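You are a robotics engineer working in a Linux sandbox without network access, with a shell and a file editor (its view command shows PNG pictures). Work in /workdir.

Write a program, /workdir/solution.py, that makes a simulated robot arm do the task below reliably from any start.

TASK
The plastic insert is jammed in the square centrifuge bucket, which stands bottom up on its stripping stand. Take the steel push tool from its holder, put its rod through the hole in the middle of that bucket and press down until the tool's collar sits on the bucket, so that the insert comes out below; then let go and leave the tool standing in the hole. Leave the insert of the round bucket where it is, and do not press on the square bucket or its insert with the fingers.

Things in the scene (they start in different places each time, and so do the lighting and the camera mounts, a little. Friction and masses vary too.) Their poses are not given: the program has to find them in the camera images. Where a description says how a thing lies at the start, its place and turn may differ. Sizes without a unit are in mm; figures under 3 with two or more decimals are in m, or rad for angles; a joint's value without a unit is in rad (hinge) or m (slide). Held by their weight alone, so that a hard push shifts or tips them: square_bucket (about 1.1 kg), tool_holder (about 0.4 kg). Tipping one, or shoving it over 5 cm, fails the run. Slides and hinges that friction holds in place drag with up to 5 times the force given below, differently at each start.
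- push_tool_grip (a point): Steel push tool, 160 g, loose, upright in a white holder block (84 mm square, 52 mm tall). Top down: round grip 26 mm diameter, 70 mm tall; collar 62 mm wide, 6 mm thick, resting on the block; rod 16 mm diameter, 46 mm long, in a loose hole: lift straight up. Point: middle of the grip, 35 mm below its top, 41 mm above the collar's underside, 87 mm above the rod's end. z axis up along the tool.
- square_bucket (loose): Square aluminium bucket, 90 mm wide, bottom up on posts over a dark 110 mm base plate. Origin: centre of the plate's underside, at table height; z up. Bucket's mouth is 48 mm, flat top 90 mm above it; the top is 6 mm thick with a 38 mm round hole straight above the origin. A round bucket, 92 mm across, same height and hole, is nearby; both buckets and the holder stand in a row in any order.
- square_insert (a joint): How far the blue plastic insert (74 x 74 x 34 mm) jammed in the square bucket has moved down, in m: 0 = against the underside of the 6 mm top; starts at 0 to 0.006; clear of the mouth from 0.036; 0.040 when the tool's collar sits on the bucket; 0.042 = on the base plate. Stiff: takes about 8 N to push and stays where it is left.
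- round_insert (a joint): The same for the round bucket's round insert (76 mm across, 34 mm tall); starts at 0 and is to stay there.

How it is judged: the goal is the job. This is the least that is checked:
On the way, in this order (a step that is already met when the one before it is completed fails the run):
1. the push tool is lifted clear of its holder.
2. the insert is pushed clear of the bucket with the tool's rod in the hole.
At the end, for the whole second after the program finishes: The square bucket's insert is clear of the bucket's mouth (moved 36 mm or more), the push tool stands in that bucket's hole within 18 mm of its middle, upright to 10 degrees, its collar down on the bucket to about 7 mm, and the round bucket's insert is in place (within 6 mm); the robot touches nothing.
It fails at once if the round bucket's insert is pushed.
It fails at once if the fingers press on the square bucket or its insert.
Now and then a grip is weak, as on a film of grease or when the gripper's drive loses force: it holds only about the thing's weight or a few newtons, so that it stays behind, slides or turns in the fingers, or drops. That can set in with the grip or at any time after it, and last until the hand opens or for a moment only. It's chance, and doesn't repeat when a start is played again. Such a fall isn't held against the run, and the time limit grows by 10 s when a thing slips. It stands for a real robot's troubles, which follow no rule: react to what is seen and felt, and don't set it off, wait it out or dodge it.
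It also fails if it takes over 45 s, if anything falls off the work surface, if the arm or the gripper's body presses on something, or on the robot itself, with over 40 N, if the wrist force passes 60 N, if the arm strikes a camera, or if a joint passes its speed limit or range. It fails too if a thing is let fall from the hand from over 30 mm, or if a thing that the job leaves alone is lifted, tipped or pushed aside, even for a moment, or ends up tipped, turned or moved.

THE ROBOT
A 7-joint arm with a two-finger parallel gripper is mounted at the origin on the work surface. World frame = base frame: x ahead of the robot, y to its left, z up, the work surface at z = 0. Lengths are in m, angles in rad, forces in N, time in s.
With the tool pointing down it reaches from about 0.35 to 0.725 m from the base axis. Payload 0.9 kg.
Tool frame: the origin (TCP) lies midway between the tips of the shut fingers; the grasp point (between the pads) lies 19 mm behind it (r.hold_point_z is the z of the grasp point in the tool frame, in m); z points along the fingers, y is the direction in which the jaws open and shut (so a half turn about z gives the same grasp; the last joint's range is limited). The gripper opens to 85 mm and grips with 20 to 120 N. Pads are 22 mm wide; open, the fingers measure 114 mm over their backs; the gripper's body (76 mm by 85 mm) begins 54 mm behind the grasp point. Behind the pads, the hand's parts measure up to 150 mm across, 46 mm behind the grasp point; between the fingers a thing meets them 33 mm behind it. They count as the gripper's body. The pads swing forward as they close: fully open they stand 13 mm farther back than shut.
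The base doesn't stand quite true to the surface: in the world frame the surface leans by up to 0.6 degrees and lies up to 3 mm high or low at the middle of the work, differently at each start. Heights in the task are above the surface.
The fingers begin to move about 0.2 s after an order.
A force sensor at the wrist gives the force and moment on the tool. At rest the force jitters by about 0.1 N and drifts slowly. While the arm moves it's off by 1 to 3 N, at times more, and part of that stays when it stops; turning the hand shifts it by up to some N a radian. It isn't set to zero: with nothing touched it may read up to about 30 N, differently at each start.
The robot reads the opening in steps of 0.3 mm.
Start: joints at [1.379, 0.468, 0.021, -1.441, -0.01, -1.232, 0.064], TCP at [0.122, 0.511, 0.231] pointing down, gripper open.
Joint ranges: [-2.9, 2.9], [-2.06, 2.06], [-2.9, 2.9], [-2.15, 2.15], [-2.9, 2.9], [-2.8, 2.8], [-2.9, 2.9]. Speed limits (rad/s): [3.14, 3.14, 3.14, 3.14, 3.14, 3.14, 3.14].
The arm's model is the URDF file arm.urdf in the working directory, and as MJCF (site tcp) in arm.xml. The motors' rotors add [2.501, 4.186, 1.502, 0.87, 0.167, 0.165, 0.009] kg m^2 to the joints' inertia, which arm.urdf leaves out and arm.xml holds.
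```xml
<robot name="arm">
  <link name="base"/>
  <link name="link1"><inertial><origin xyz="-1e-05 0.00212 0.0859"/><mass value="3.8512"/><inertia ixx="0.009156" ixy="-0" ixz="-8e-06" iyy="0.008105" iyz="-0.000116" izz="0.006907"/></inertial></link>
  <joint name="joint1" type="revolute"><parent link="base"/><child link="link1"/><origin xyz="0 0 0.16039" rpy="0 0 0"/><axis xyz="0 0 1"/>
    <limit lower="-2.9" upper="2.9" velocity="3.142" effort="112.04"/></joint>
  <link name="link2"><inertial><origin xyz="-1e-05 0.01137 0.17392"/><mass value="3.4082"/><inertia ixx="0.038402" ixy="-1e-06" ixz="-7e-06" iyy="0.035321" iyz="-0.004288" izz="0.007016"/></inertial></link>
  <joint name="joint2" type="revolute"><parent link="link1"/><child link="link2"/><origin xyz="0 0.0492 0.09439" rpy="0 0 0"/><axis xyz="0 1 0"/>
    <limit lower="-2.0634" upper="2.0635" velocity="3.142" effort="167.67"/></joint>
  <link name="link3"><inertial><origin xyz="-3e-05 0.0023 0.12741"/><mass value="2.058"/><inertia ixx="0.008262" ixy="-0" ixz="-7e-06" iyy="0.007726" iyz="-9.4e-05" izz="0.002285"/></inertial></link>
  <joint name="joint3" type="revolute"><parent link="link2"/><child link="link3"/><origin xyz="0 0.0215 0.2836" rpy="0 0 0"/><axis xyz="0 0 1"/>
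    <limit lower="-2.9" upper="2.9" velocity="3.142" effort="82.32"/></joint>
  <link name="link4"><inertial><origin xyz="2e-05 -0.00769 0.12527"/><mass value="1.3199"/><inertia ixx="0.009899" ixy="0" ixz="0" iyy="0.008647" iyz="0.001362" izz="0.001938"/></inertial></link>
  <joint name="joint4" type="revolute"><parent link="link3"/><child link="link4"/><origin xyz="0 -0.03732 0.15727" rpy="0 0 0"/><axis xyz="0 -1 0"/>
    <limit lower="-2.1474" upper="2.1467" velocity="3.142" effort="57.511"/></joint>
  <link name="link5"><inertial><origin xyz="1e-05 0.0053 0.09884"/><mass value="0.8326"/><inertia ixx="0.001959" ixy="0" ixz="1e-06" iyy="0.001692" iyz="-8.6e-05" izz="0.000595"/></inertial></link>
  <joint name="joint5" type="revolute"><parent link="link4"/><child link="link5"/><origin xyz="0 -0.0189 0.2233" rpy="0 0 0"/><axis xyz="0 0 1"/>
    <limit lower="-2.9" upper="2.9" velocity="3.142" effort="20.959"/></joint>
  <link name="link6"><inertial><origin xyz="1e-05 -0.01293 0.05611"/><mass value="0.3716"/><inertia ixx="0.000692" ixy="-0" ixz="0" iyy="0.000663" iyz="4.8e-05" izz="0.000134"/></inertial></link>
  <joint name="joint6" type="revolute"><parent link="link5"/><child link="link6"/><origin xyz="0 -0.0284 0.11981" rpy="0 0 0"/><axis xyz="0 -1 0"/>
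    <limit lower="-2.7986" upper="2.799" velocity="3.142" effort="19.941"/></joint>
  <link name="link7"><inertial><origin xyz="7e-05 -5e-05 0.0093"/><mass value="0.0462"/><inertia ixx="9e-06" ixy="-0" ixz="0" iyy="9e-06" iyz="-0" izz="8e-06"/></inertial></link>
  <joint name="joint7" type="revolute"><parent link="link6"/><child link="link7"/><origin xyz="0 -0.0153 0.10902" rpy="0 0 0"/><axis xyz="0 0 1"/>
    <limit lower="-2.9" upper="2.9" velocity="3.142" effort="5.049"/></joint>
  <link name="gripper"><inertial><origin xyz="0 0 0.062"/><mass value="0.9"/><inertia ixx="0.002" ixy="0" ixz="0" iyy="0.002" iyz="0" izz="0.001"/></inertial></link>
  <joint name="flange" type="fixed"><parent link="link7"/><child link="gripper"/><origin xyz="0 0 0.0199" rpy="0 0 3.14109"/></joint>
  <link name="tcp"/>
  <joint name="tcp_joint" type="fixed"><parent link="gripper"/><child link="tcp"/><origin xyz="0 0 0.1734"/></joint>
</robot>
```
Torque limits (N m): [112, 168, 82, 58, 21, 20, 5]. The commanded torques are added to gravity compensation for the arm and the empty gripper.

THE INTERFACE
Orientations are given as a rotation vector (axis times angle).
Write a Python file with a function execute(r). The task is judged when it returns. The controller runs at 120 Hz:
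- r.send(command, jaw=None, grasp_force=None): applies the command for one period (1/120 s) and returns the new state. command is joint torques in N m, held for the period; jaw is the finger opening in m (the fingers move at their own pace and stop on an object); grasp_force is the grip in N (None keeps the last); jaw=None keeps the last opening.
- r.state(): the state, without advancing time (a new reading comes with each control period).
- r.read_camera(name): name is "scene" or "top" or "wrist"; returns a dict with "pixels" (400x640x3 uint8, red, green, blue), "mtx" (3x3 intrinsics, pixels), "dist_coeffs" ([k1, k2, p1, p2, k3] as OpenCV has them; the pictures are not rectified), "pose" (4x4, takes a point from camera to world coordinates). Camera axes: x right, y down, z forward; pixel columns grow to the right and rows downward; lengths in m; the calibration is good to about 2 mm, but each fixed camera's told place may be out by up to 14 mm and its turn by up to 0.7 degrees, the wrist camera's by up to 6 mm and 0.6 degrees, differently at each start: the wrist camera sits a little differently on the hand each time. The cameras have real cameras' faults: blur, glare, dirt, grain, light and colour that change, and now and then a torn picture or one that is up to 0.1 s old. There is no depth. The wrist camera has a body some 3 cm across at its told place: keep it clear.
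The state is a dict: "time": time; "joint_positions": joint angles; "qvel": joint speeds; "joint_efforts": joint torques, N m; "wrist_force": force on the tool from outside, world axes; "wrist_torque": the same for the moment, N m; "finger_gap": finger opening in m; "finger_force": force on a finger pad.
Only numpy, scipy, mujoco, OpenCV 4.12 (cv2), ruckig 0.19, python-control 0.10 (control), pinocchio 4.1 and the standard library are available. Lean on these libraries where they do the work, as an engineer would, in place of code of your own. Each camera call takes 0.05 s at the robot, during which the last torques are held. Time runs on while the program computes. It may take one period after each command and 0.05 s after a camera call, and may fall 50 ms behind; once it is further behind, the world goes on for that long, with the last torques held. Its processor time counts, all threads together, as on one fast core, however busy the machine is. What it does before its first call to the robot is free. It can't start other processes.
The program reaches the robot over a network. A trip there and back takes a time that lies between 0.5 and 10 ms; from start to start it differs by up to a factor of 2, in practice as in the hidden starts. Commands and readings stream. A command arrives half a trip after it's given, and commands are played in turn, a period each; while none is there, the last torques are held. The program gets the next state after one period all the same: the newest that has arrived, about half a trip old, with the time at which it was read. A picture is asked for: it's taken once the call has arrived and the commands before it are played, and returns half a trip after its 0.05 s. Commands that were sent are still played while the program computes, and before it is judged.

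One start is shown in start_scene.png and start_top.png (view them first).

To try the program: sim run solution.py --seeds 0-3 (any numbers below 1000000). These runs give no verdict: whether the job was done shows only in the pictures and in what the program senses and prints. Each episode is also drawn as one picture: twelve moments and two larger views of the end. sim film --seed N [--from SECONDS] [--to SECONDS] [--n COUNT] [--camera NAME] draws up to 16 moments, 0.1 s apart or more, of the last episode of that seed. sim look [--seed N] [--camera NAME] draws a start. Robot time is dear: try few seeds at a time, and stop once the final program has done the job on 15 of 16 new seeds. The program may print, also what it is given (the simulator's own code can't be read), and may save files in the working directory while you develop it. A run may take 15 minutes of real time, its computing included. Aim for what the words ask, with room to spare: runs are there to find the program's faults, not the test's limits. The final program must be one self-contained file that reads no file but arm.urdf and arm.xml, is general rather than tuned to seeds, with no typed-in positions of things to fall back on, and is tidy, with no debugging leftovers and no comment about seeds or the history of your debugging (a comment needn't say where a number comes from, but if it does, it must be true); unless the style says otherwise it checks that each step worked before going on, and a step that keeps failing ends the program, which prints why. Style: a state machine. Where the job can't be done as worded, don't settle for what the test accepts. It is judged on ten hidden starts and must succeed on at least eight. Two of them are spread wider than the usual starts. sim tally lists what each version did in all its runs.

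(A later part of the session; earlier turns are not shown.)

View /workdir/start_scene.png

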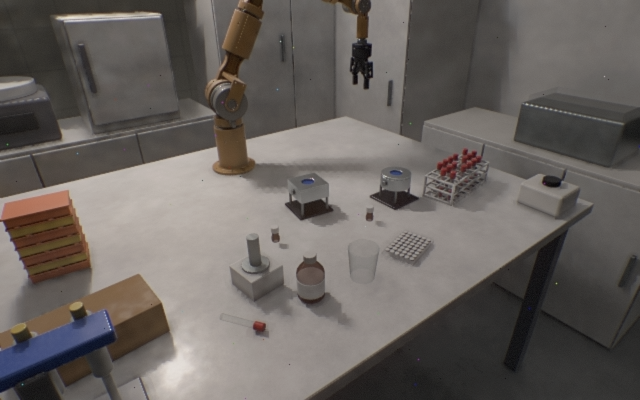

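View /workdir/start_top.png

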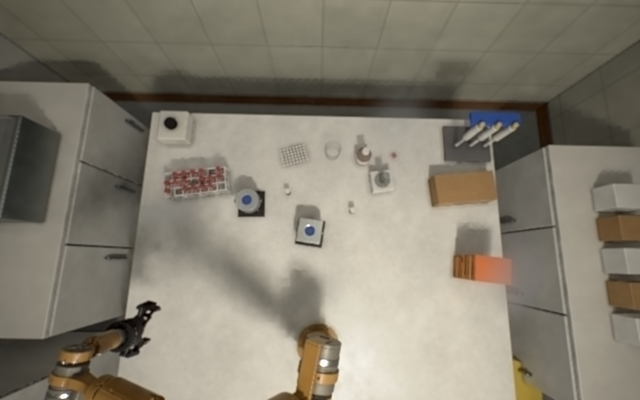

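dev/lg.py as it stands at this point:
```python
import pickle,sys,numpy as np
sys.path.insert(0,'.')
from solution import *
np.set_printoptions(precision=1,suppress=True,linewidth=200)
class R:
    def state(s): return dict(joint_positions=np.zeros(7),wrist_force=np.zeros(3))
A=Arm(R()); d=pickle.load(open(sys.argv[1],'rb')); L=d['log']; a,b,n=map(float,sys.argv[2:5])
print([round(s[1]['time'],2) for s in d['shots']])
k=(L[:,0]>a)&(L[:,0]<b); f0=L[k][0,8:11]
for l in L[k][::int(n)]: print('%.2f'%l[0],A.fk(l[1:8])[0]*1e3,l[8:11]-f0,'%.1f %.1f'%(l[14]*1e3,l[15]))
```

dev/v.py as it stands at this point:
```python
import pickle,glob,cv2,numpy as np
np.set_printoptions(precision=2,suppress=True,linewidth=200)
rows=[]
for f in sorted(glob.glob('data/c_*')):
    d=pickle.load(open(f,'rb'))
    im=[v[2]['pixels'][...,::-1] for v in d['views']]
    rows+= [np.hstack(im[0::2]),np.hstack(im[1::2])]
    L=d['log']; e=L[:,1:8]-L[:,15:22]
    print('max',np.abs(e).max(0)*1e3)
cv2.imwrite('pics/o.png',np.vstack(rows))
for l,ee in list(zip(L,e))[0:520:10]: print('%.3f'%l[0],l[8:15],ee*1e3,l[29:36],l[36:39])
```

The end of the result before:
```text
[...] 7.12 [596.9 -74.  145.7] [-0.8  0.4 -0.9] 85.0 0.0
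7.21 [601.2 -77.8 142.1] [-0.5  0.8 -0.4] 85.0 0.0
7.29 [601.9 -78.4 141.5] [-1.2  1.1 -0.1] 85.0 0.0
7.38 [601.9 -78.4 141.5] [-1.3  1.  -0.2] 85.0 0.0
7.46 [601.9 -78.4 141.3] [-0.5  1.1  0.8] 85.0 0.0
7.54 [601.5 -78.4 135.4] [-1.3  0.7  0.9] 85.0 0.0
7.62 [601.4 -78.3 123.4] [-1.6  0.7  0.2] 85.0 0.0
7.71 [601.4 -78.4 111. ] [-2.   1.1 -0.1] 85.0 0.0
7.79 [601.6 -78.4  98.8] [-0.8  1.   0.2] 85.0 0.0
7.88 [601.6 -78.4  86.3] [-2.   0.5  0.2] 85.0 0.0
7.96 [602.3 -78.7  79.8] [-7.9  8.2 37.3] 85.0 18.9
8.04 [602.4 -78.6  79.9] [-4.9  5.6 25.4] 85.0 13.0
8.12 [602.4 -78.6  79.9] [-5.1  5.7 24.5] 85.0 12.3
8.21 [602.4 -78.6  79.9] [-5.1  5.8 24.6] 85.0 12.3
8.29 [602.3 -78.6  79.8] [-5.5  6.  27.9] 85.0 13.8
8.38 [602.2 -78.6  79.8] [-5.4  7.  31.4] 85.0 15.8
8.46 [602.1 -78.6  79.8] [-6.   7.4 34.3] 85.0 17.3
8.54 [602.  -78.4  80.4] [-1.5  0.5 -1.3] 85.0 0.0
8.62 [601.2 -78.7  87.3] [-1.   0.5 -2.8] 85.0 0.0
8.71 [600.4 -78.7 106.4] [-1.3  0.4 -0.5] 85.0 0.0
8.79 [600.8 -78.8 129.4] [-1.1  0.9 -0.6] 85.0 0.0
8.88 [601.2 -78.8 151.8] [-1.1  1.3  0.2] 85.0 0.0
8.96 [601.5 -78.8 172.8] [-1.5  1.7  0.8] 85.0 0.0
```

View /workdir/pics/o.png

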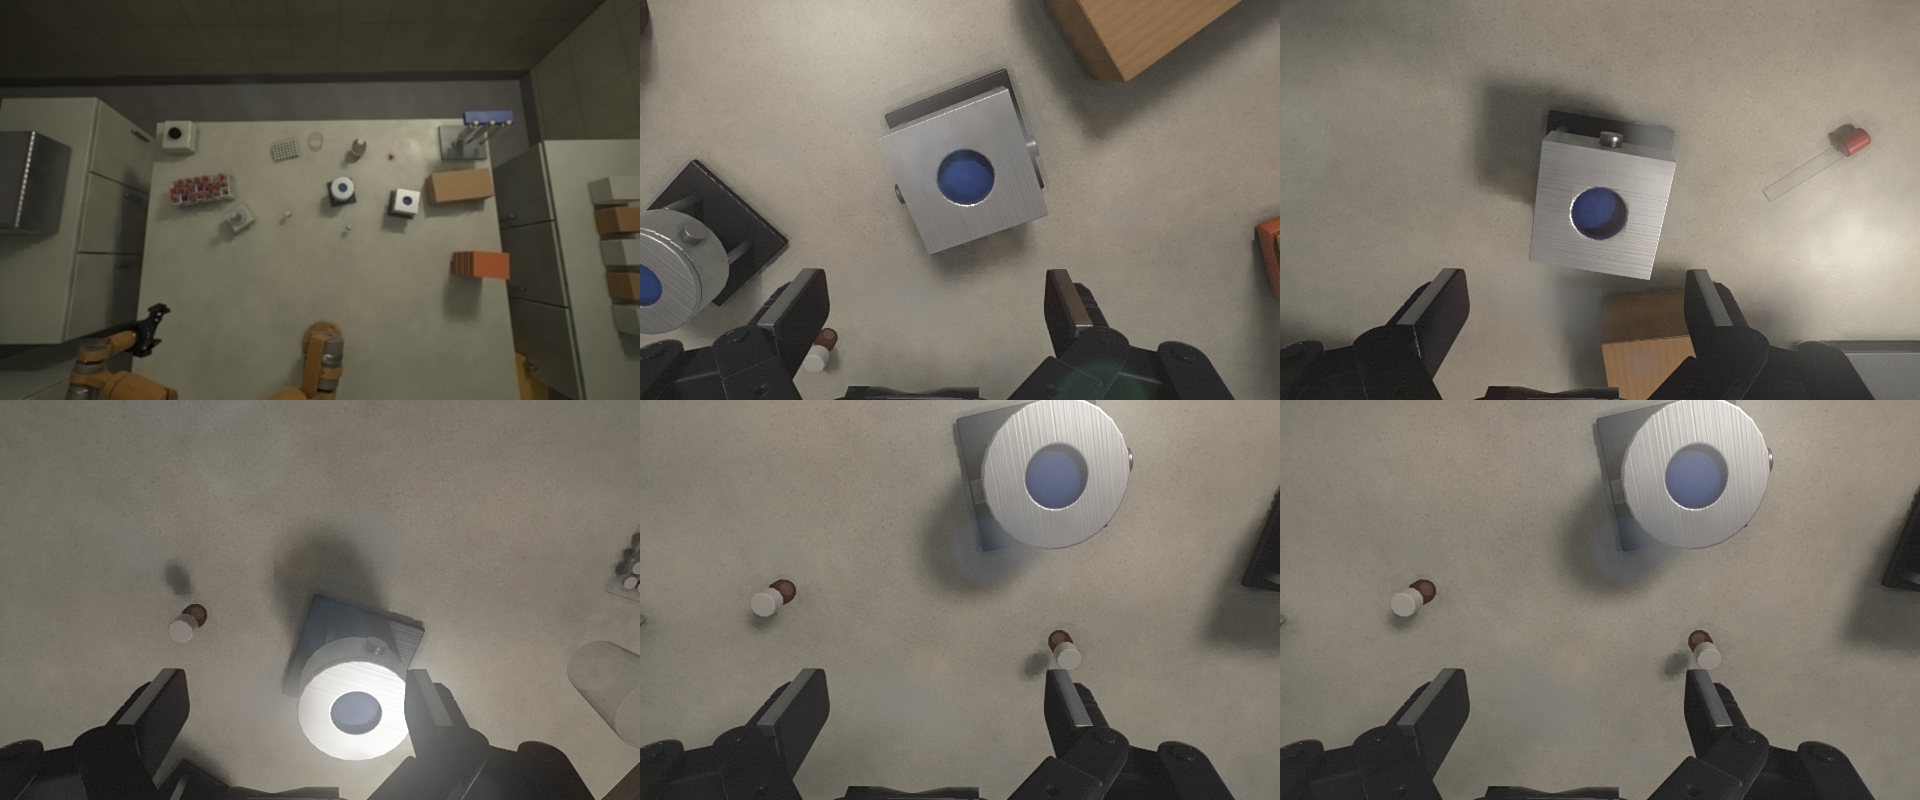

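```bash
cd /workdir; cat > dev/t6.py <<'E'
exec(open('solution.py').read()+open('dev/t2.py').read().split('\n',1)[1].split('for f in')[0])
np.set_printoptions(precision=2)
def parts(view):
    area = (0.50, 0.0), (0.32, 0.60)
    holes,_=survey(view)
    plan = Plan(view, *area, HOLDER_TOP, 0.003)
    radius = np.linalg.norm(plan.points[..., :2], axis=-1); free = (radius > 0.32) & (radius < 0.76)
    for h in holes[:2]: free &= np.linalg.norm(plan.points[...,:2] - h[:2], axis=-1) > 0.11
    block = widen(np.max([plan.outline(*square(HOLDER_HALF, yaw)) for yaw in np.arange(9) * np.pi / 18], 0))
    colour = plan.colour - np.median(plan.colour[::4, ::4], (0, 1))
    tint = cv2.blur(np.ptp(colour, axis=-1), (21, 21))
    return plan,free,plan.dark_inside(*circle(COLLAR_RADIUS)),plan.outline(*circle(COLLAR_RADIUS)),block,tint
ims=[]
for f in sorted(glob.glob('*/r_*')+glob.glob('data/g_*')):
    d=pickle.load(open(f,'rb')); v=V(d['shots'][0][2] if 'shots' in d else d['top'])
    plan,free,di,ou,bl,ti=parts(v); out=f[-9:]
    for sc in (di+bl-3*ti, .5*di+ou+bl-3*ti, ou+bl-3*ti):
        pk=plan.peaks(np.where(free,sc,-1),2); out+='  | %s %.2f %.2f'%(pk[0][0][:2],pk[0][1],pk[1][1])
    print(out)
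    if '66131' in f: cv2.imwrite('pics/o.png',cv2.resize((np.exp(plan.colour)-8)[...,::-1]*1.4,None,fx=3,fy=3))
E
python dev/t6.py
```

View /workdir/pics/o.png

```text
74324.pkl  | [0.53 0.26] 1.20 0.80  | [0.53 0.26] 1.49 0.93  | [0.53 0.26] 1.05 0.58
74340.pkl  | [0.52 0.23] 1.28 0.75  | [0.52 0.23] 1.55 0.74  | [0.52 0.23] 1.13 0.43
74341.pkl  | [0.49 0.02] 1.18 0.76  | [0.49 0.02] 1.53 0.70  | [0.49 0.02] 1.08 0.56
74343.pkl  | [0.51 0.16] 0.98 0.63  | [0.51 0.16] 1.08 0.63  | [0.51 0.16] 0.72 0.45
74409.pkl  | [0.67 0.  ] 1.16 0.67  | [0.67 0.  ] 1.46 0.56  | [0.67 0.  ] 1.05 0.34
74424.pkl  | [ 0.56 -0.27] 1.04 0.62  | [ 0.56 -0.27] 1.20 0.56  | [ 0.56 -0.27] 0.83 0.41
74425.pkl  | [ 0.43 -0.16] 1.08 0.75  | [ 0.43 -0.16] 1.38 0.71  | [ 0.43 -0.16] 0.94 0.41
74427.pkl  | [0.47 0.22] 1.16 0.69  | [0.47 0.22] 1.42 0.70  | [0.47 0.22] 0.99 0.53
94478.pkl  | [ 0.49 -0.09] 0.91 0.64  | [ 0.49 -0.09] 0.92 0.71  | [ 0.49 -0.09] 0.68 0.61
30759.pkl  | [ 0.6  -0.04] 1.36 0.68  | [ 0.6  -0.04] 1.67 0.68  | [ 0.6  -0.04] 1.22 0.62
36725.pkl  | [0.49 0.1 ] 1.28 0.81  | [0.49 0.1 ] 1.50 0.87  | [0.49 0.1 ] 1.09 0.50
61859.pkl  | [ 0.45 -0.08] 1.05 0.74  | [ 0.45 -0.08] 1.20 0.71  | [ 0.45 -0.08] 0.82 0.55
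63369.pkl  | [0.61 0.27] 1.25 0.74  | [0.61 0.27] 1.57 0.68  | [0.61 0.27] 1.12 0.58
66131.pkl  | [0.43 0.4 ] 0.76 0.70  | [ 0.75 -0.12] 0.79 0.73  | [ 0.75 -0.12] 0.51 0.46
71829.pkl  | [ 0.59 -0.08] 1.12 0.62  | [ 0.59 -0.08] 1.43 0.51  | [ 0.59 -0.08] 0.99 0.32
88893.pkl  | [ 0.43 -0.16] 1.08 0.75  | [ 0.43 -0.16] 1.38 0.71  | [ 0.43 -0.16] 0.94 0.41
89167.pkl  | [0.67 0.  ] 1.16 0.67  | [0.67 0.  ] 1.46 0.56  | [0.67 0.  ] 1.05 0.34
90187.pkl  | [0.51 0.16] 0.98 0.63  | [0.51 0.16] 1.08 0.63  | [0.51 0.16] 0.72 0.45
06185.pkl  | [ 0.56 -0.27] 1.04 0.62  | [ 0.56 -0.27] 1.20 0.56  | [ 0.56 -0.27] 0.83 0.41
27423.pkl  | [0.47 0.22] 1.16 0.69  | [0.47 0.22] 1.42 0.70  | [0.47 0.22] 0.99 0.53
31431.pkl  | [ 0.56 -0.19] 1.14 0.71  | [ 0.56 -0.19] 1.35 0.70  | [ 0.56 -0.19] 0.93 0.53
15287.pkl  | [ 0.46 -0.29] 0.84 0.54  | [ 0.46 -0.29] 0.94 0.71  | [ 0.46 -0.29] 0.58 0.36
22371.pkl  | [0.5  0.13] 1.32 0.62  | [0.5  0.13] 1.67 0.77  | [0.5  0.13] 1.21 0.50
23939.pkl  | [0.48 0.14] 0.96 0.64  | [0.48 0.14] 1.10 0.63  | [0.48 0.14] 0.73 0.32
28039.pkl  | [0.56 0.15] 1.42 0.80  | [0.56 0.15] 1.65 0.84  | [0.56 0.15] 1.24 0.50
53754.pkl  | [ 0.43 -0.3 ] 0.66 0.53  | [ 0.42 -0.27] 0.56 0.54  | [ 0.47 -0.31] 0.66 0.49
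61332.pkl  | [0.48 0.27] 0.75 0.75  | [0.66 0.37] 0.77 0.71  | [0.48 0.32] 0.87 0.44
71738.pkl  | [0.53 0.3 ] 1.12 0.80  | [0.53 0.3 ] 1.33 0.86  | [0.53 0.3 ] 0.91 0.56
79682.pkl  | [0.64 0.25] 1.17 0.78  | [0.64 0.25] 1.39 0.80  | [0.64 0.25] 0.99 0.66
87582.pkl  | [ 0.55 -0.19] 0.83 0.56  | [ 0.55 -0.19] 0.86 0.49  | [ 0.55 -0.19] 0.58 0.36
87890.pkl  | [ 0.57 -0.22] 1.00 0.68  | [ 0.57 -0.22] 1.27 0.67  | [ 0.57 -0.22] 0.84 0.42
88344.pkl  | [ 0.49 -0.28] 1.17 0.79  | [ 0.48 -0.28] 1.52 0.78  | [ 0.48 -0.28] 1.06 0.59
88493.pkl  | [0.57 0.26] 1.16 0.61  | [0.57 0.26] 1.33 0.73  | [0.57 0.26] 0.93 0.57
10192.pkl  | [ 0.57 -0.22] 1.08 0.61  | [ 0.57 -0.22] 1.37 0.69  | [ 0.57 -0.22] 0.93 0.63
10669.pkl  | [ 0.5  -0.31] 1.06 0.72  | [ 0.5  -0.31] 1.33 0.70  | [ 0.5  -0.31] 0.90 0.52
[ WARN:0@4.765] global loadsave.cpp:1063 imwrite_ Unsupported depth image for selected encoder is fallbacked to CV_8U.
```

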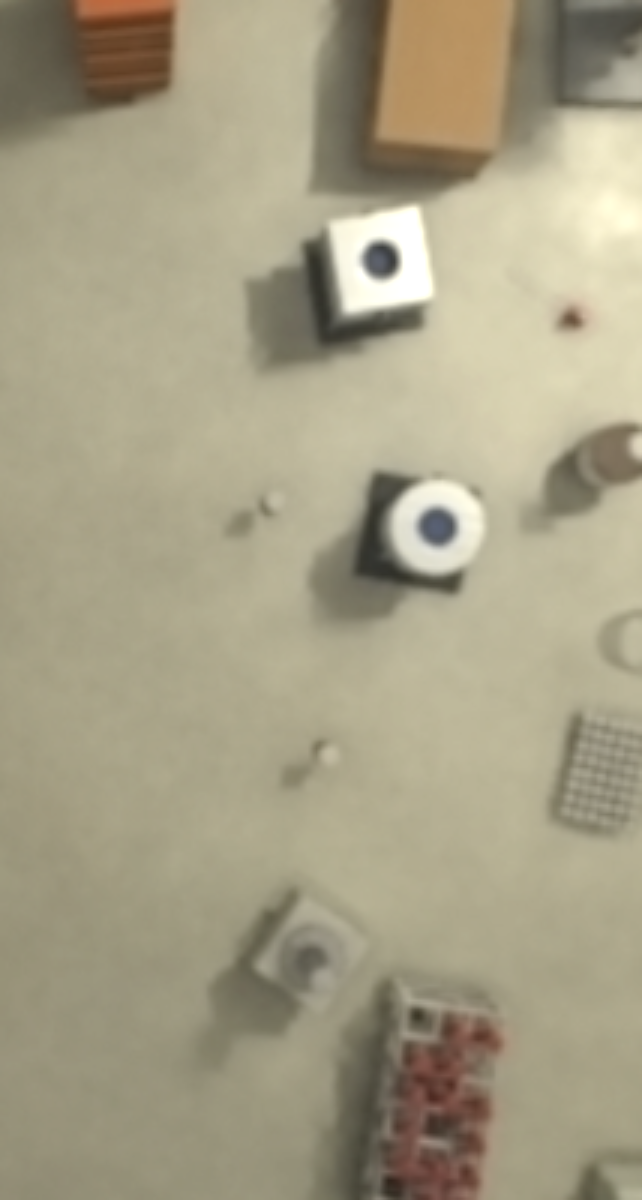

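```bash
cd /workdir; python - <<'E'
s=open('dev/t6.py').read()
s=s.replace("for sc in (di+bl-3*ti, .5*di+ou+bl-3*ti, ou+bl-3*ti):","""hi=Plan(v,(0.50, 0.0), (0.32, 0.60),HOLDER_TOP+GRIP_TOP,.003); tp=widen(hi.outline(*circle(GRIP_RADIUS)),2)
    mid=Plan(v,(0.50, 0.0), (0.32, 0.60),HOLDER_TOP+.02,.003); m=widen(mid.outline(*circle(GRIP_RADIUS)),2); ou=widen(ou,2)
    for sc in (.5*abs(di)+ou+bl-3*ti, ou+bl+.5*tp+.5*m-3*ti, ou+bl+.5*tp+.5*m+.3*abs(di)-4*ti):""").replace("> 0.11","> 0.12").replace("    if '66131'","    if '6x6131'")
open('dev/t6.py','w').write(s)
E
python dev/t6.py
cat > dev/t7.py <<'E'
exec(open('solution.py').read()+open('dev/t2.py').read().split('\n',1)[1].split('for f in')[0])
np.set_printoptions(precision=2)
rows=[]
for f in sorted(glob.glob('*/r_*')):
    d=pickle.load(open(f,'rb')); sh=d['shots']; L=d['log']
    k=np.argmax(L[:,15]>50); true=A.fk(L[k,1:8])[0][:2] if L[k,15]>50 else np.array([9,9])
    for n,st,c in sh[1:5]+(sh[5:12] if '66131' in f else []):
        if n!='wrist': continue
        view=V(c); near=A.fk(st['joint_positions'])[0]; near[2]=.052; t=time.time()
        low = Plan(view, near[:2], .15, near[2] + COLLAR_THICK / 2, 0.001); high = Plan(view, near[:2], .15, near[2] + GRIP_TOP, 0.001)
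        cs = widen(low.outline(*circle(COLLAR_RADIUS)), 2); ts = high.outline(*circle(GRIP_RADIUS))
        for collar,score in low.peaks(cs + 0.7 * widen(ts, 9),2):
            above = np.linalg.norm(high.points[..., :2] - collar[:2], axis=-1) < 0.007
            (top, tsc), = high.peaks(np.where(above, ts, -1))
            c2, ca = refine_circle(view, collar, COLLAR_RADIUS); t2, ta = refine_circle(view, top, GRIP_RADIUS)
            col=view.log_colour((collar+np.c_[circle(.012)[0],np.zeros(96)])[None]).mean((0,1))-np.median(low.colour,(0,1))
            rows.append([np.linalg.norm(top[:2]-true)<.02,score,score-.7*tsc,tsc,ca,ta,np.ptp(col),np.linalg.norm((c2-t2)[:2])*1e3])
print(time.time()-t)
R=np.array(rows); P=R[R[:,0]>0];N=R[R[:,0]==0]; print(len(P),len(N)); print(P[np.argsort(P[:,1])][:12]);print(P.min(0),P.max(0)); print(N[np.argsort(-N[:,1])][:20])
E
python dev/t7.py
```

```text
74324.pkl  | [0.53 0.26] 1.49 0.97  | [0.53 0.26] 1.34 1.02  | [0.53 0.26] 1.58 1.11
74340.pkl  | [0.52 0.23] 1.55 0.74  | [0.52 0.23] 1.36 0.53  | [0.52 0.23] 1.58 0.69
74341.pkl  | [0.49 0.02] 1.53 0.76  | [0.49 0.02] 1.35 0.87  | [0.49 0.02] 1.59 0.92
74343.pkl  | [0.51 0.16] 1.08 0.59  | [0.5  0.14] 0.95 0.61  | [0.51 0.16] 1.07 0.67
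74409.pkl  | [0.67 0.  ] 1.46 0.57  | [0.67 0.  ] 1.36 0.72  | [0.67 0.  ] 1.58 0.77
74424.pkl  | [ 0.56 -0.27] 1.20 0.56  | [ 0.56 -0.27] 1.24 0.80  | [ 0.56 -0.27] 1.40 0.78
74425.pkl  | [ 0.43 -0.16] 1.38 0.71  | [ 0.44 -0.16] 1.36 0.76  | [ 0.44 -0.16] 1.57 0.79
74427.pkl  | [0.47 0.22] 1.42 0.77  | [0.47 0.22] 1.19 0.92  | [0.47 0.22] 1.42 0.92
94478.pkl  | [ 0.49 -0.09] 0.92 0.78  | [ 0.47 -0.08] 0.86 0.73  | [ 0.47 -0.08] 0.83 0.75
30759.pkl  | [ 0.6  -0.04] 1.67 0.72  | [ 0.6  -0.04] 1.43 0.74  | [ 0.6  -0.04] 1.66 0.86
36725.pkl  | [0.49 0.1 ] 1.50 0.87  | [0.49 0.1 ] 1.25 0.74  | [0.49 0.1 ] 1.46 0.93
61859.pkl  | [ 0.45 -0.08] 1.20 0.73  | [ 0.45 -0.08] 0.95 0.59  | [ 0.45 -0.08] 1.14 0.69
63369.pkl  | [0.61 0.27] 1.57 0.68  | [0.61 0.27] 1.38 0.69  | [0.61 0.27] 1.60 0.80
66131.pkl  | [ 0.75 -0.12] 0.79 0.74  | [0.49 0.35] 0.89 0.63  | [0.49 0.35] 0.98 0.77
71829.pkl  | [ 0.59 -0.08] 1.43 0.53  | [ 0.59 -0.08] 1.21 0.60  | [ 0.59 -0.08] 1.45 0.63
88893.pkl  | [ 0.43 -0.16] 1.38 0.71  | [ 0.44 -0.16] 1.36 0.76  | [ 0.44 -0.16] 1.57 0.79
89167.pkl  | [0.67 0.  ] 1.46 0.57  | [0.67 0.  ] 1.36 0.72  | [0.67 0.  ] 1.58 0.77
90187.pkl  | [0.51 0.16] 1.08 0.59  | [0.5  0.14] 0.95 0.61  | [0.51 0.16] 1.07 0.67
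06185.pkl  | [ 0.56 -0.27] 1.20 0.56  | [ 0.56 -0.27] 1.24 0.80  | [ 0.56 -0.27] 1.40 0.78
27423.pkl  | [0.47 0.22] 1.42 0.77  | [0.47 0.22] 1.19 0.92  | [0.47 0.22] 1.42 0.92
31431.pkl  | [ 0.56 -0.19] 1.35 0.70  | [ 0.56 -0.19] 1.24 0.78  | [ 0.56 -0.19] 1.46 0.79
15287.pkl  | [ 0.46 -0.29] 0.94 0.72  | [ 0.46 -0.28] 0.79 0.65  | [ 0.46 -0.28] 0.94 0.75
22371.pkl  | [0.5  0.13] 1.67 0.77  | [0.5  0.13] 1.54 0.85  | [0.5  0.13] 1.73 0.91
23939.pkl  | [0.48 0.14] 1.10 0.63  | [0.49 0.12] 0.91 0.51  | [0.48 0.14] 1.08 0.66
28039.pkl  | [0.56 0.15] 1.65 0.84  | [0.56 0.15] 1.50 0.67  | [0.56 0.15] 1.73 0.81
53754.pkl  | [ 0.47 -0.31] 1.03 0.58  | [ 0.46 -0.3 ] 1.07 0.84  | [ 0.47 -0.31] 1.23 0.88
61332.pkl  | [0.48 0.32] 1.27 0.77  | [0.48 0.32] 1.30 0.59  | [0.48 0.32] 1.48 0.76
71738.pkl  | [0.53 0.3 ] 1.33 0.90  | [0.53 0.3 ] 1.23 0.80  | [0.53 0.3 ] 1.46 0.86
79682.pkl  | [0.64 0.25] 1.39 0.82  | [0.64 0.25] 1.36 0.83  | [0.64 0.25] 1.56 0.85
87582.pkl  | [ 0.55 -0.19] 0.89 0.54  | [ 0.55 -0.19] 0.97 0.64  | [ 0.55 -0.19] 1.08 0.67
87890.pkl  | [ 0.57 -0.22] 1.28 0.67  | [ 0.57 -0.21] 1.15 0.84  | [ 0.57 -0.22] 1.31 0.86
88344.pkl  | [ 0.49 -0.28] 1.53 0.80  | [ 0.48 -0.28] 1.33 0.85  | [ 0.48 -0.28] 1.58 0.94
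88493.pkl  | [0.57 0.26] 1.33 0.73  | [0.57 0.26] 1.35 0.69  | [0.57 0.26] 1.54 0.73
10192.pkl  | [ 0.57 -0.22] 1.37 0.74  | [ 0.57 -0.22] 1.22 0.82  | [ 0.57 -0.22] 1.44 0.79
10669.pkl  | [ 0.5 -0.3] 1.33 0.75  | [ 0.5 -0.3] 1.20 0.85  | [ 0.5 -0.3] 1.39 0.89
0.06290698051452637
57 171
[[ 1.    0.47  0.35  0.16  0.71  0.49  0.13  7.28]
 [ 1.    0.59  0.35  0.35  0.58  0.69  0.13 11.44]
 [ 1.    0.6   0.36  0.36  0.64  0.51  0.1   7.05]
 [ 1.    0.66  0.43  0.33  0.75  0.88  0.05  0.49]
 [ 1.    0.77  0.42  0.5   0.92  0.85  0.06  0.72]
 [ 1.    0.78  0.47  0.44  0.72  0.93  0.1   1.04]
 [ 1.    0.78  0.52  0.37  0.81  0.81  0.08  1.24]
 [ 1.    0.78  0.52  0.38  0.71  0.78  0.09  0.55]
 [ 1.    0.79  0.47  0.46  0.89  0.93  0.1   0.87]
 [ 1.    0.8   0.44  0.5   0.67  0.93  0.05  0.42]
 [ 1.    0.8   0.51  0.42  0.97  0.97  0.05  1.5 ]
 [ 1.    0.8   0.39  0.59  0.9   1.    0.17  0.31]]
[1.   0.47 0.35 0.16 0.54 0.49 0.01 0.13] [ 1.    1.11  0.64  0.76  0.97  1.    0.17 11.44]
[[0.   1.1  0.54 0.8  0.89 0.88 0.07 6.47]
 [0.   0.9  0.35 0.78 0.6  0.58 0.47 6.73]
 [0.   0.86 0.3  0.8  0.58 0.6  0.36 4.21]
 [0.   0.84 0.26 0.83 0.57 0.6  0.47 7.9 ]
 [0.   0.82 0.32 0.72 0.57 0.68 0.47 4.75]
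 [0.   0.8  0.26 0.76 0.53 0.68 0.43 4.71]
 [0.   0.78 0.2  0.84 0.53 0.56 0.5  2.14]
 [0.   0.78 0.24 0.77 0.6  0.69 0.31 5.81]
 [0.   0.78 0.2  0.83 0.53 0.72 0.23 0.84]
 [0.   0.78 0.24 0.76 0.54 0.71 0.32 0.78]
 [0.   0.77 0.22 0.79 0.62 0.57 0.48 6.62]
 [0.   0.77 0.2  0.83 0.57 0.72 0.25 5.04]
 [0.   0.77 0.22 0.79 0.74 0.61 0.39 7.79]
 [0.   0.77 0.21 0.8  0.58 0.76 0.08 7.39]
 [0.   0.77 0.2  0.81 0.58 0.57 0.21 1.69]
 [0.   0.77 0.21 0.79 0.61 0.64 0.39 6.81]
 [0.   0.75 0.21 0.77 0.64 0.78 0.32 6.99]
 [0.   0.74 0.17 0.82 0.65 0.69 0.07 4.98]
 [0.   0.74 0.19 0.78 0.62 0.76 0.47 4.39]
 [0.   0.73 0.21 0.75 0.56 0.74 0.06 1.38]]
```

```bash
cd /workdir; python - <<'E'
s=open('dev/t7.py').read()
s=s.replace("            rows.append(","            if np.linalg.norm(top[:2]-true)>.02 and score-.7*tsc>.3 and tsc>.3: print(f,top,true,score-.7*tsc,tsc,np.ptp(col),ca); u=view.project(top).astype(int); ims.append(cv2.circle(view.pixels[...,::-1].copy(),tuple(u.tolist()),5,(0,0,255),2))\n            rows.append(").replace("rows=[]","rows=[];ims=[]").split("print(time.time()-t)")[0]
s+="ims+=[ims[0]*0]*9; cv2.imwrite('pics/o.png',np.vstack([np.hstack(ims[i:i+3]) for i in (0,3,6)]))"
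exec(s)
E
```

View /workdir/pics/o.png

```bash
cd /workdir; python - <<'E'
import pickle,cv2,numpy as np
rows=[]
for n in ('63369','61859','71829'):
    d=pickle.load(open('data/r_17992187%s.pkl'%n,'rb')); im=[s[2]['pixels'][...,::-1] for s in d['shots'][-3:]]
    im[1]=cv2.resize(im[1][100:300,160:480],None,fx=2,fy=2); rows.append(np.hstack(im))
cv2.imwrite('pics/o2.png',np.vstack(rows))
E
python dev/lg.py data/r_1799218694478.pkl 18.2 19 7;python dev/lg.py data/r_1799218694478.pkl 22.9 23.7 7; python dev/lg.py data/r_1799218736725.pkl 7.5 8.8 7
```

View /workdir/pics/o2.png

```text
data/r_1799218694478.pkl [ 0.59 -0.19  0.13] [ 0.49 -0.08] 0.34852785468101505 0.4514942765235901 0.06947899 0.6527777777777778
data/r_1799218736725.pkl [ 0.47 -0.15  0.13] [0.5 0.1] 0.3097164273262024 0.41539061069488525 0.0024323463 0.75
old/r_1799217888893.pkl [ 0.57 -0.04  0.13] [ 0.43 -0.16] 0.35365822315216067 0.7809393405914307 0.46925068 0.5972222222222222
old/r_1799217889167.pkl [0.59 0.17 0.13] [0.68 0.  ] 0.30374022722244265 0.7965623140335083 0.35502338 0.5833333333333334
old/r_1799218428039.pkl [0.54 0.06 0.13] [0.56 0.14] 0.3193560063838959 0.4119395613670349 0.002922535 0.5972222222222222
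old/r_1799218471738.pkl [ 0.74 -0.15  0.13] [0.53 0.28] 0.544716513156891 0.79993736743927 0.06673908 0.8888888888888888
old/r_1799218471738.pkl [ 0.73 -0.14  0.13] [0.53 0.28] 0.37674960494041443 0.47305792570114136 0.13794136 0.625
old/r_1799218587890.pkl [0.44 0.29 0.13] [ 0.57 -0.21] 0.317061448097229 0.7223551273345947 0.4677143 0.5694444444444444
```

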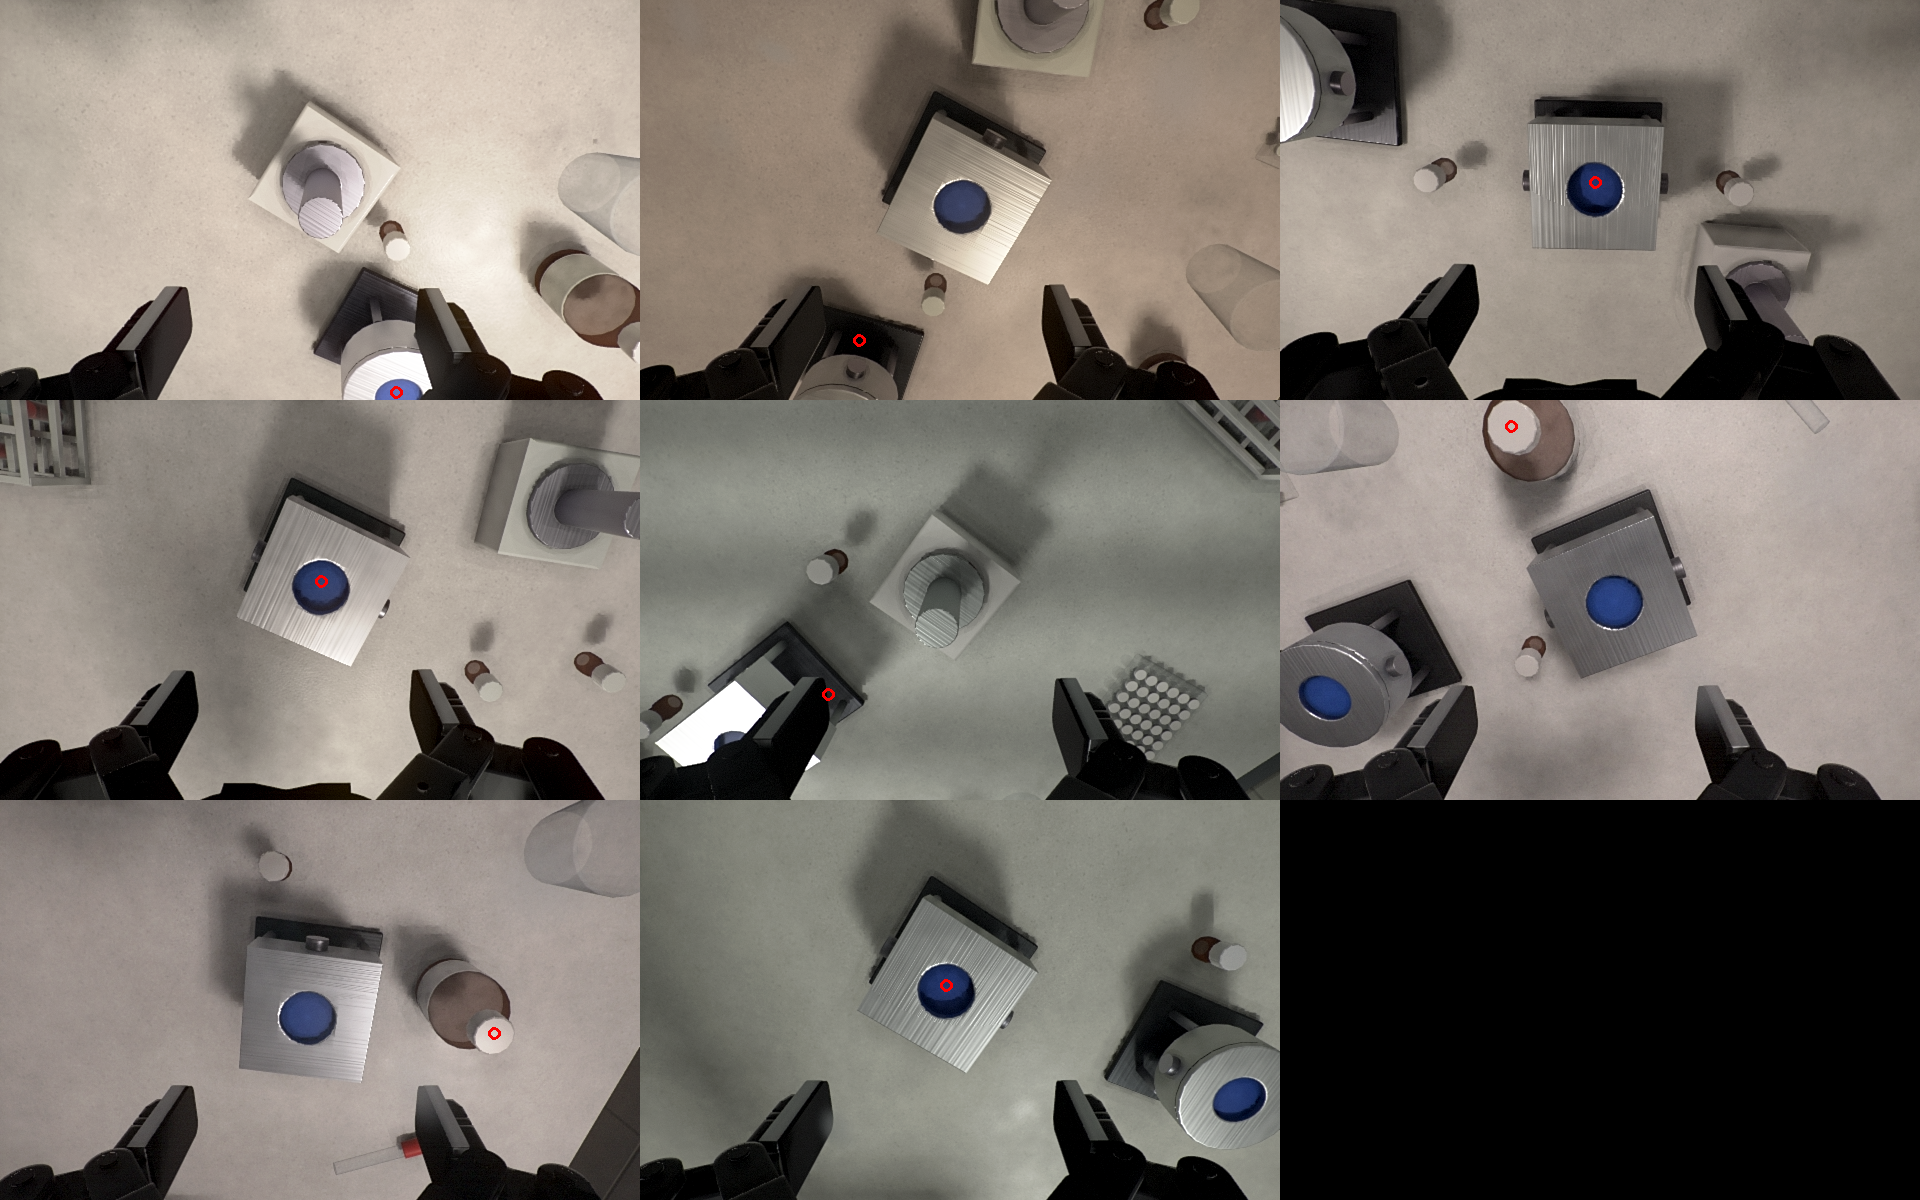

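```text
[0.06, 1.57, 3.11, 4.29, 5.83, 8.27, 8.92, 9.32, 11.3, 13.74, 14.46, 16.37, 18.8, 19.11, 20.99, 23.43, 23.77, 25.68, 28.11, 28.76, 29.73, 31.34, 32.04, 32.19, 32.4, 32.62, 32.84, 33.07, 33.28, 33.49, 33.71, 33.92, 34.14, 34.37, 35.17, 36.83]
18.21 [490.  -81.9  87.6] [0. 0. 0.] 57.4 0.0
18.27 [490.  -81.9  87.6] [ 0.2 -0.1  0.1] 48.6 0.0
18.32 [490.  -81.9  87.6] [ 0.4 -0.2 -0.2] 39.5 0.0
18.38 [490.  -81.9  87.6] [ 0.3 -0.1 -0.2] 30.4 0.0
18.44 [490.1 -81.9  87.9] [-3.   2.  21.2] 23.2 116.4
18.50 [490.1 -81.8  87.9] [-3.4 -0.5 19.9] 23.2 116.4
18.56 [490.1 -81.8  87.9] [-3.4 -0.4 20. ] 23.2 116.4
18.62 [490.2 -81.8  87.7] [ 1.  -1.3  7.8] 22.9 118.1
18.68 [490.1 -81.7  87.7] [ 0.8 -1.  -0.9] 23.5 89.7
18.73 [490.  -81.6  87.6] [-0.   0.2 -1.4] 24.8 13.1
18.85 [490.  -81.6  87.6] [ 0.2 -0.4 -1. ] 25.1 8.4
18.91 [490.  -81.6  87.6] [ 0.4 -0.3 -1. ] 25.1 8.3
18.97 [490.  -81.6  87.6] [ 0.1 -0.2 -0.8] 25.1 8.3
[0.06, 1.57, 3.11, 4.29, 5.83, 8.27, 8.92, 9.32, 11.3, 13.74, 14.46, 16.37, 18.8, 19.11, 20.99, 23.43, 23.77, 25.68, 28.11, 28.76, 29.73, 31.34, 32.04, 32.19, 32.4, 32.62, 32.84, 33.07, 33.28, 33.49, 33.71, 33.92, 34.14, 34.37, 35.17, 36.83]
22.91 [490.1 -80.8  87.6] [0. 0. 0.] 46.1 0.0
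22.97 [490.1 -80.8  87.6] [0.  0.1 0. ] 37.0 0.0
23.02 [490.1 -80.8  87.6] [ 0.1  0.1 -0.1] 27.6 0.0
23.08 [490.3 -80.8  87.9] [-3.8  2.2 21.1] 23.2 116.3
23.14 [490.3 -80.8  88. ] [-3.   2.3 19.6] 23.2 116.4
23.20 [490.3 -80.8  88. ] [-2.6  1.7 19.9] 23.2 116.4
23.26 [490.2 -80.8  87.8] [-0.1 -0.6  2.5] 22.9 117.3
23.32 [490.1 -80.8  87.7] [-0.2  0.2 -1.7] 24.0 52.6
23.44 [490.1 -80.8  87.6] [ 0.4  0.1 -1. ] 24.6 30.4
23.50 [490.1 -80.8  87.6] [ 0.3  0.1 -1.1] 24.6 30.3
23.56 [490.1 -80.8  87.6] [ 0.2  0.1 -0.8] 24.6 30.2
23.62 [490.1 -80.8  87.6] [ 0.2 -0.1 -1. ] 24.6 30.2
23.68 [490.1 -80.8  87.6] [ 0.2  0.1 -1.4] 24.6 30.2
[0.06, 1.81, 3.34, 4.28, 5.81, 8.26, 8.59, 10.49, 12.93, 13.57, 14.53, 15.62, 16.32, 16.47, 16.68, 16.89, 17.12, 17.34, 17.55, 17.76, 19.67, 19.74, 19.97, 20.18, 20.39, 20.61, 20.83, 21.06, 21.7, 23.37]
7.51 [500.1  98.9  87.9] [0. 0. 0.] 78.4 0.0
7.57 [500.1  98.9  87.9] [-0.2  0.2 -0.1] 70.4 0.0
7.62 [500.1  98.9  87.9] [ 0.  -0.  -0.2] 62.1 0.0
7.68 [500.1  98.9  87.9] [-0.3  0.4 -0.1] 53.5 0.0
7.74 [500.1  98.9  87.9] [-0.3  0.  -0.1] 44.7 0.0
7.80 [500.1  98.9  87.9] [-0.1  0.3  0.1] 35.6 0.0
7.86 [500.1  98.9  87.9] [-0.1  0.2 -0.2] 26.5 0.0
7.92 [500.3  98.9  88.2] [-4.3  0.  18.8] 23.2 116.5
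7.97 [500.3  98.9  88.2] [-4.   0.1 18.8] 23.2 116.5
8.03 [500.3  98.9  88.2] [-4.   0.1 19.1] 23.2 116.5
8.09 [500.2  98.9  87.9] [-1.1 -0.  -0.1] 22.9 117.5
8.15 [500.2  98.9  87.9] [-0.1 -0.1 -1.6] 24.6 36.9
8.28 [500.2  98.9  87.9] [-0.1  0.2 -0.7] 24.8 12.6
8.33 [500.2  98.8  87.9] [ 0.   0.6 -0.6] 24.8 12.5
8.39 [500.2  98.8  87.9] [-0.3  0.2 -0.6] 24.8 12.5
8.45 [500.2  98.8  87.9] [-0.2  0.2 -0.7] 24.8 12.5
8.51 [500.2  98.8  87.9] [-0.2  0.2 -0.7] 24.8 12.5
8.63 [500.2  98.8  87.9] [-0.2 -0.  -0.8] 24.8 12.5
8.69 [500.2  98.8  87.9] [-0.1  0.3 -0.8] 24.8 12.5
8.75 [500.2  98.8  87.9] [ 0.   0.2 -0.9] 24.8 12.5
```

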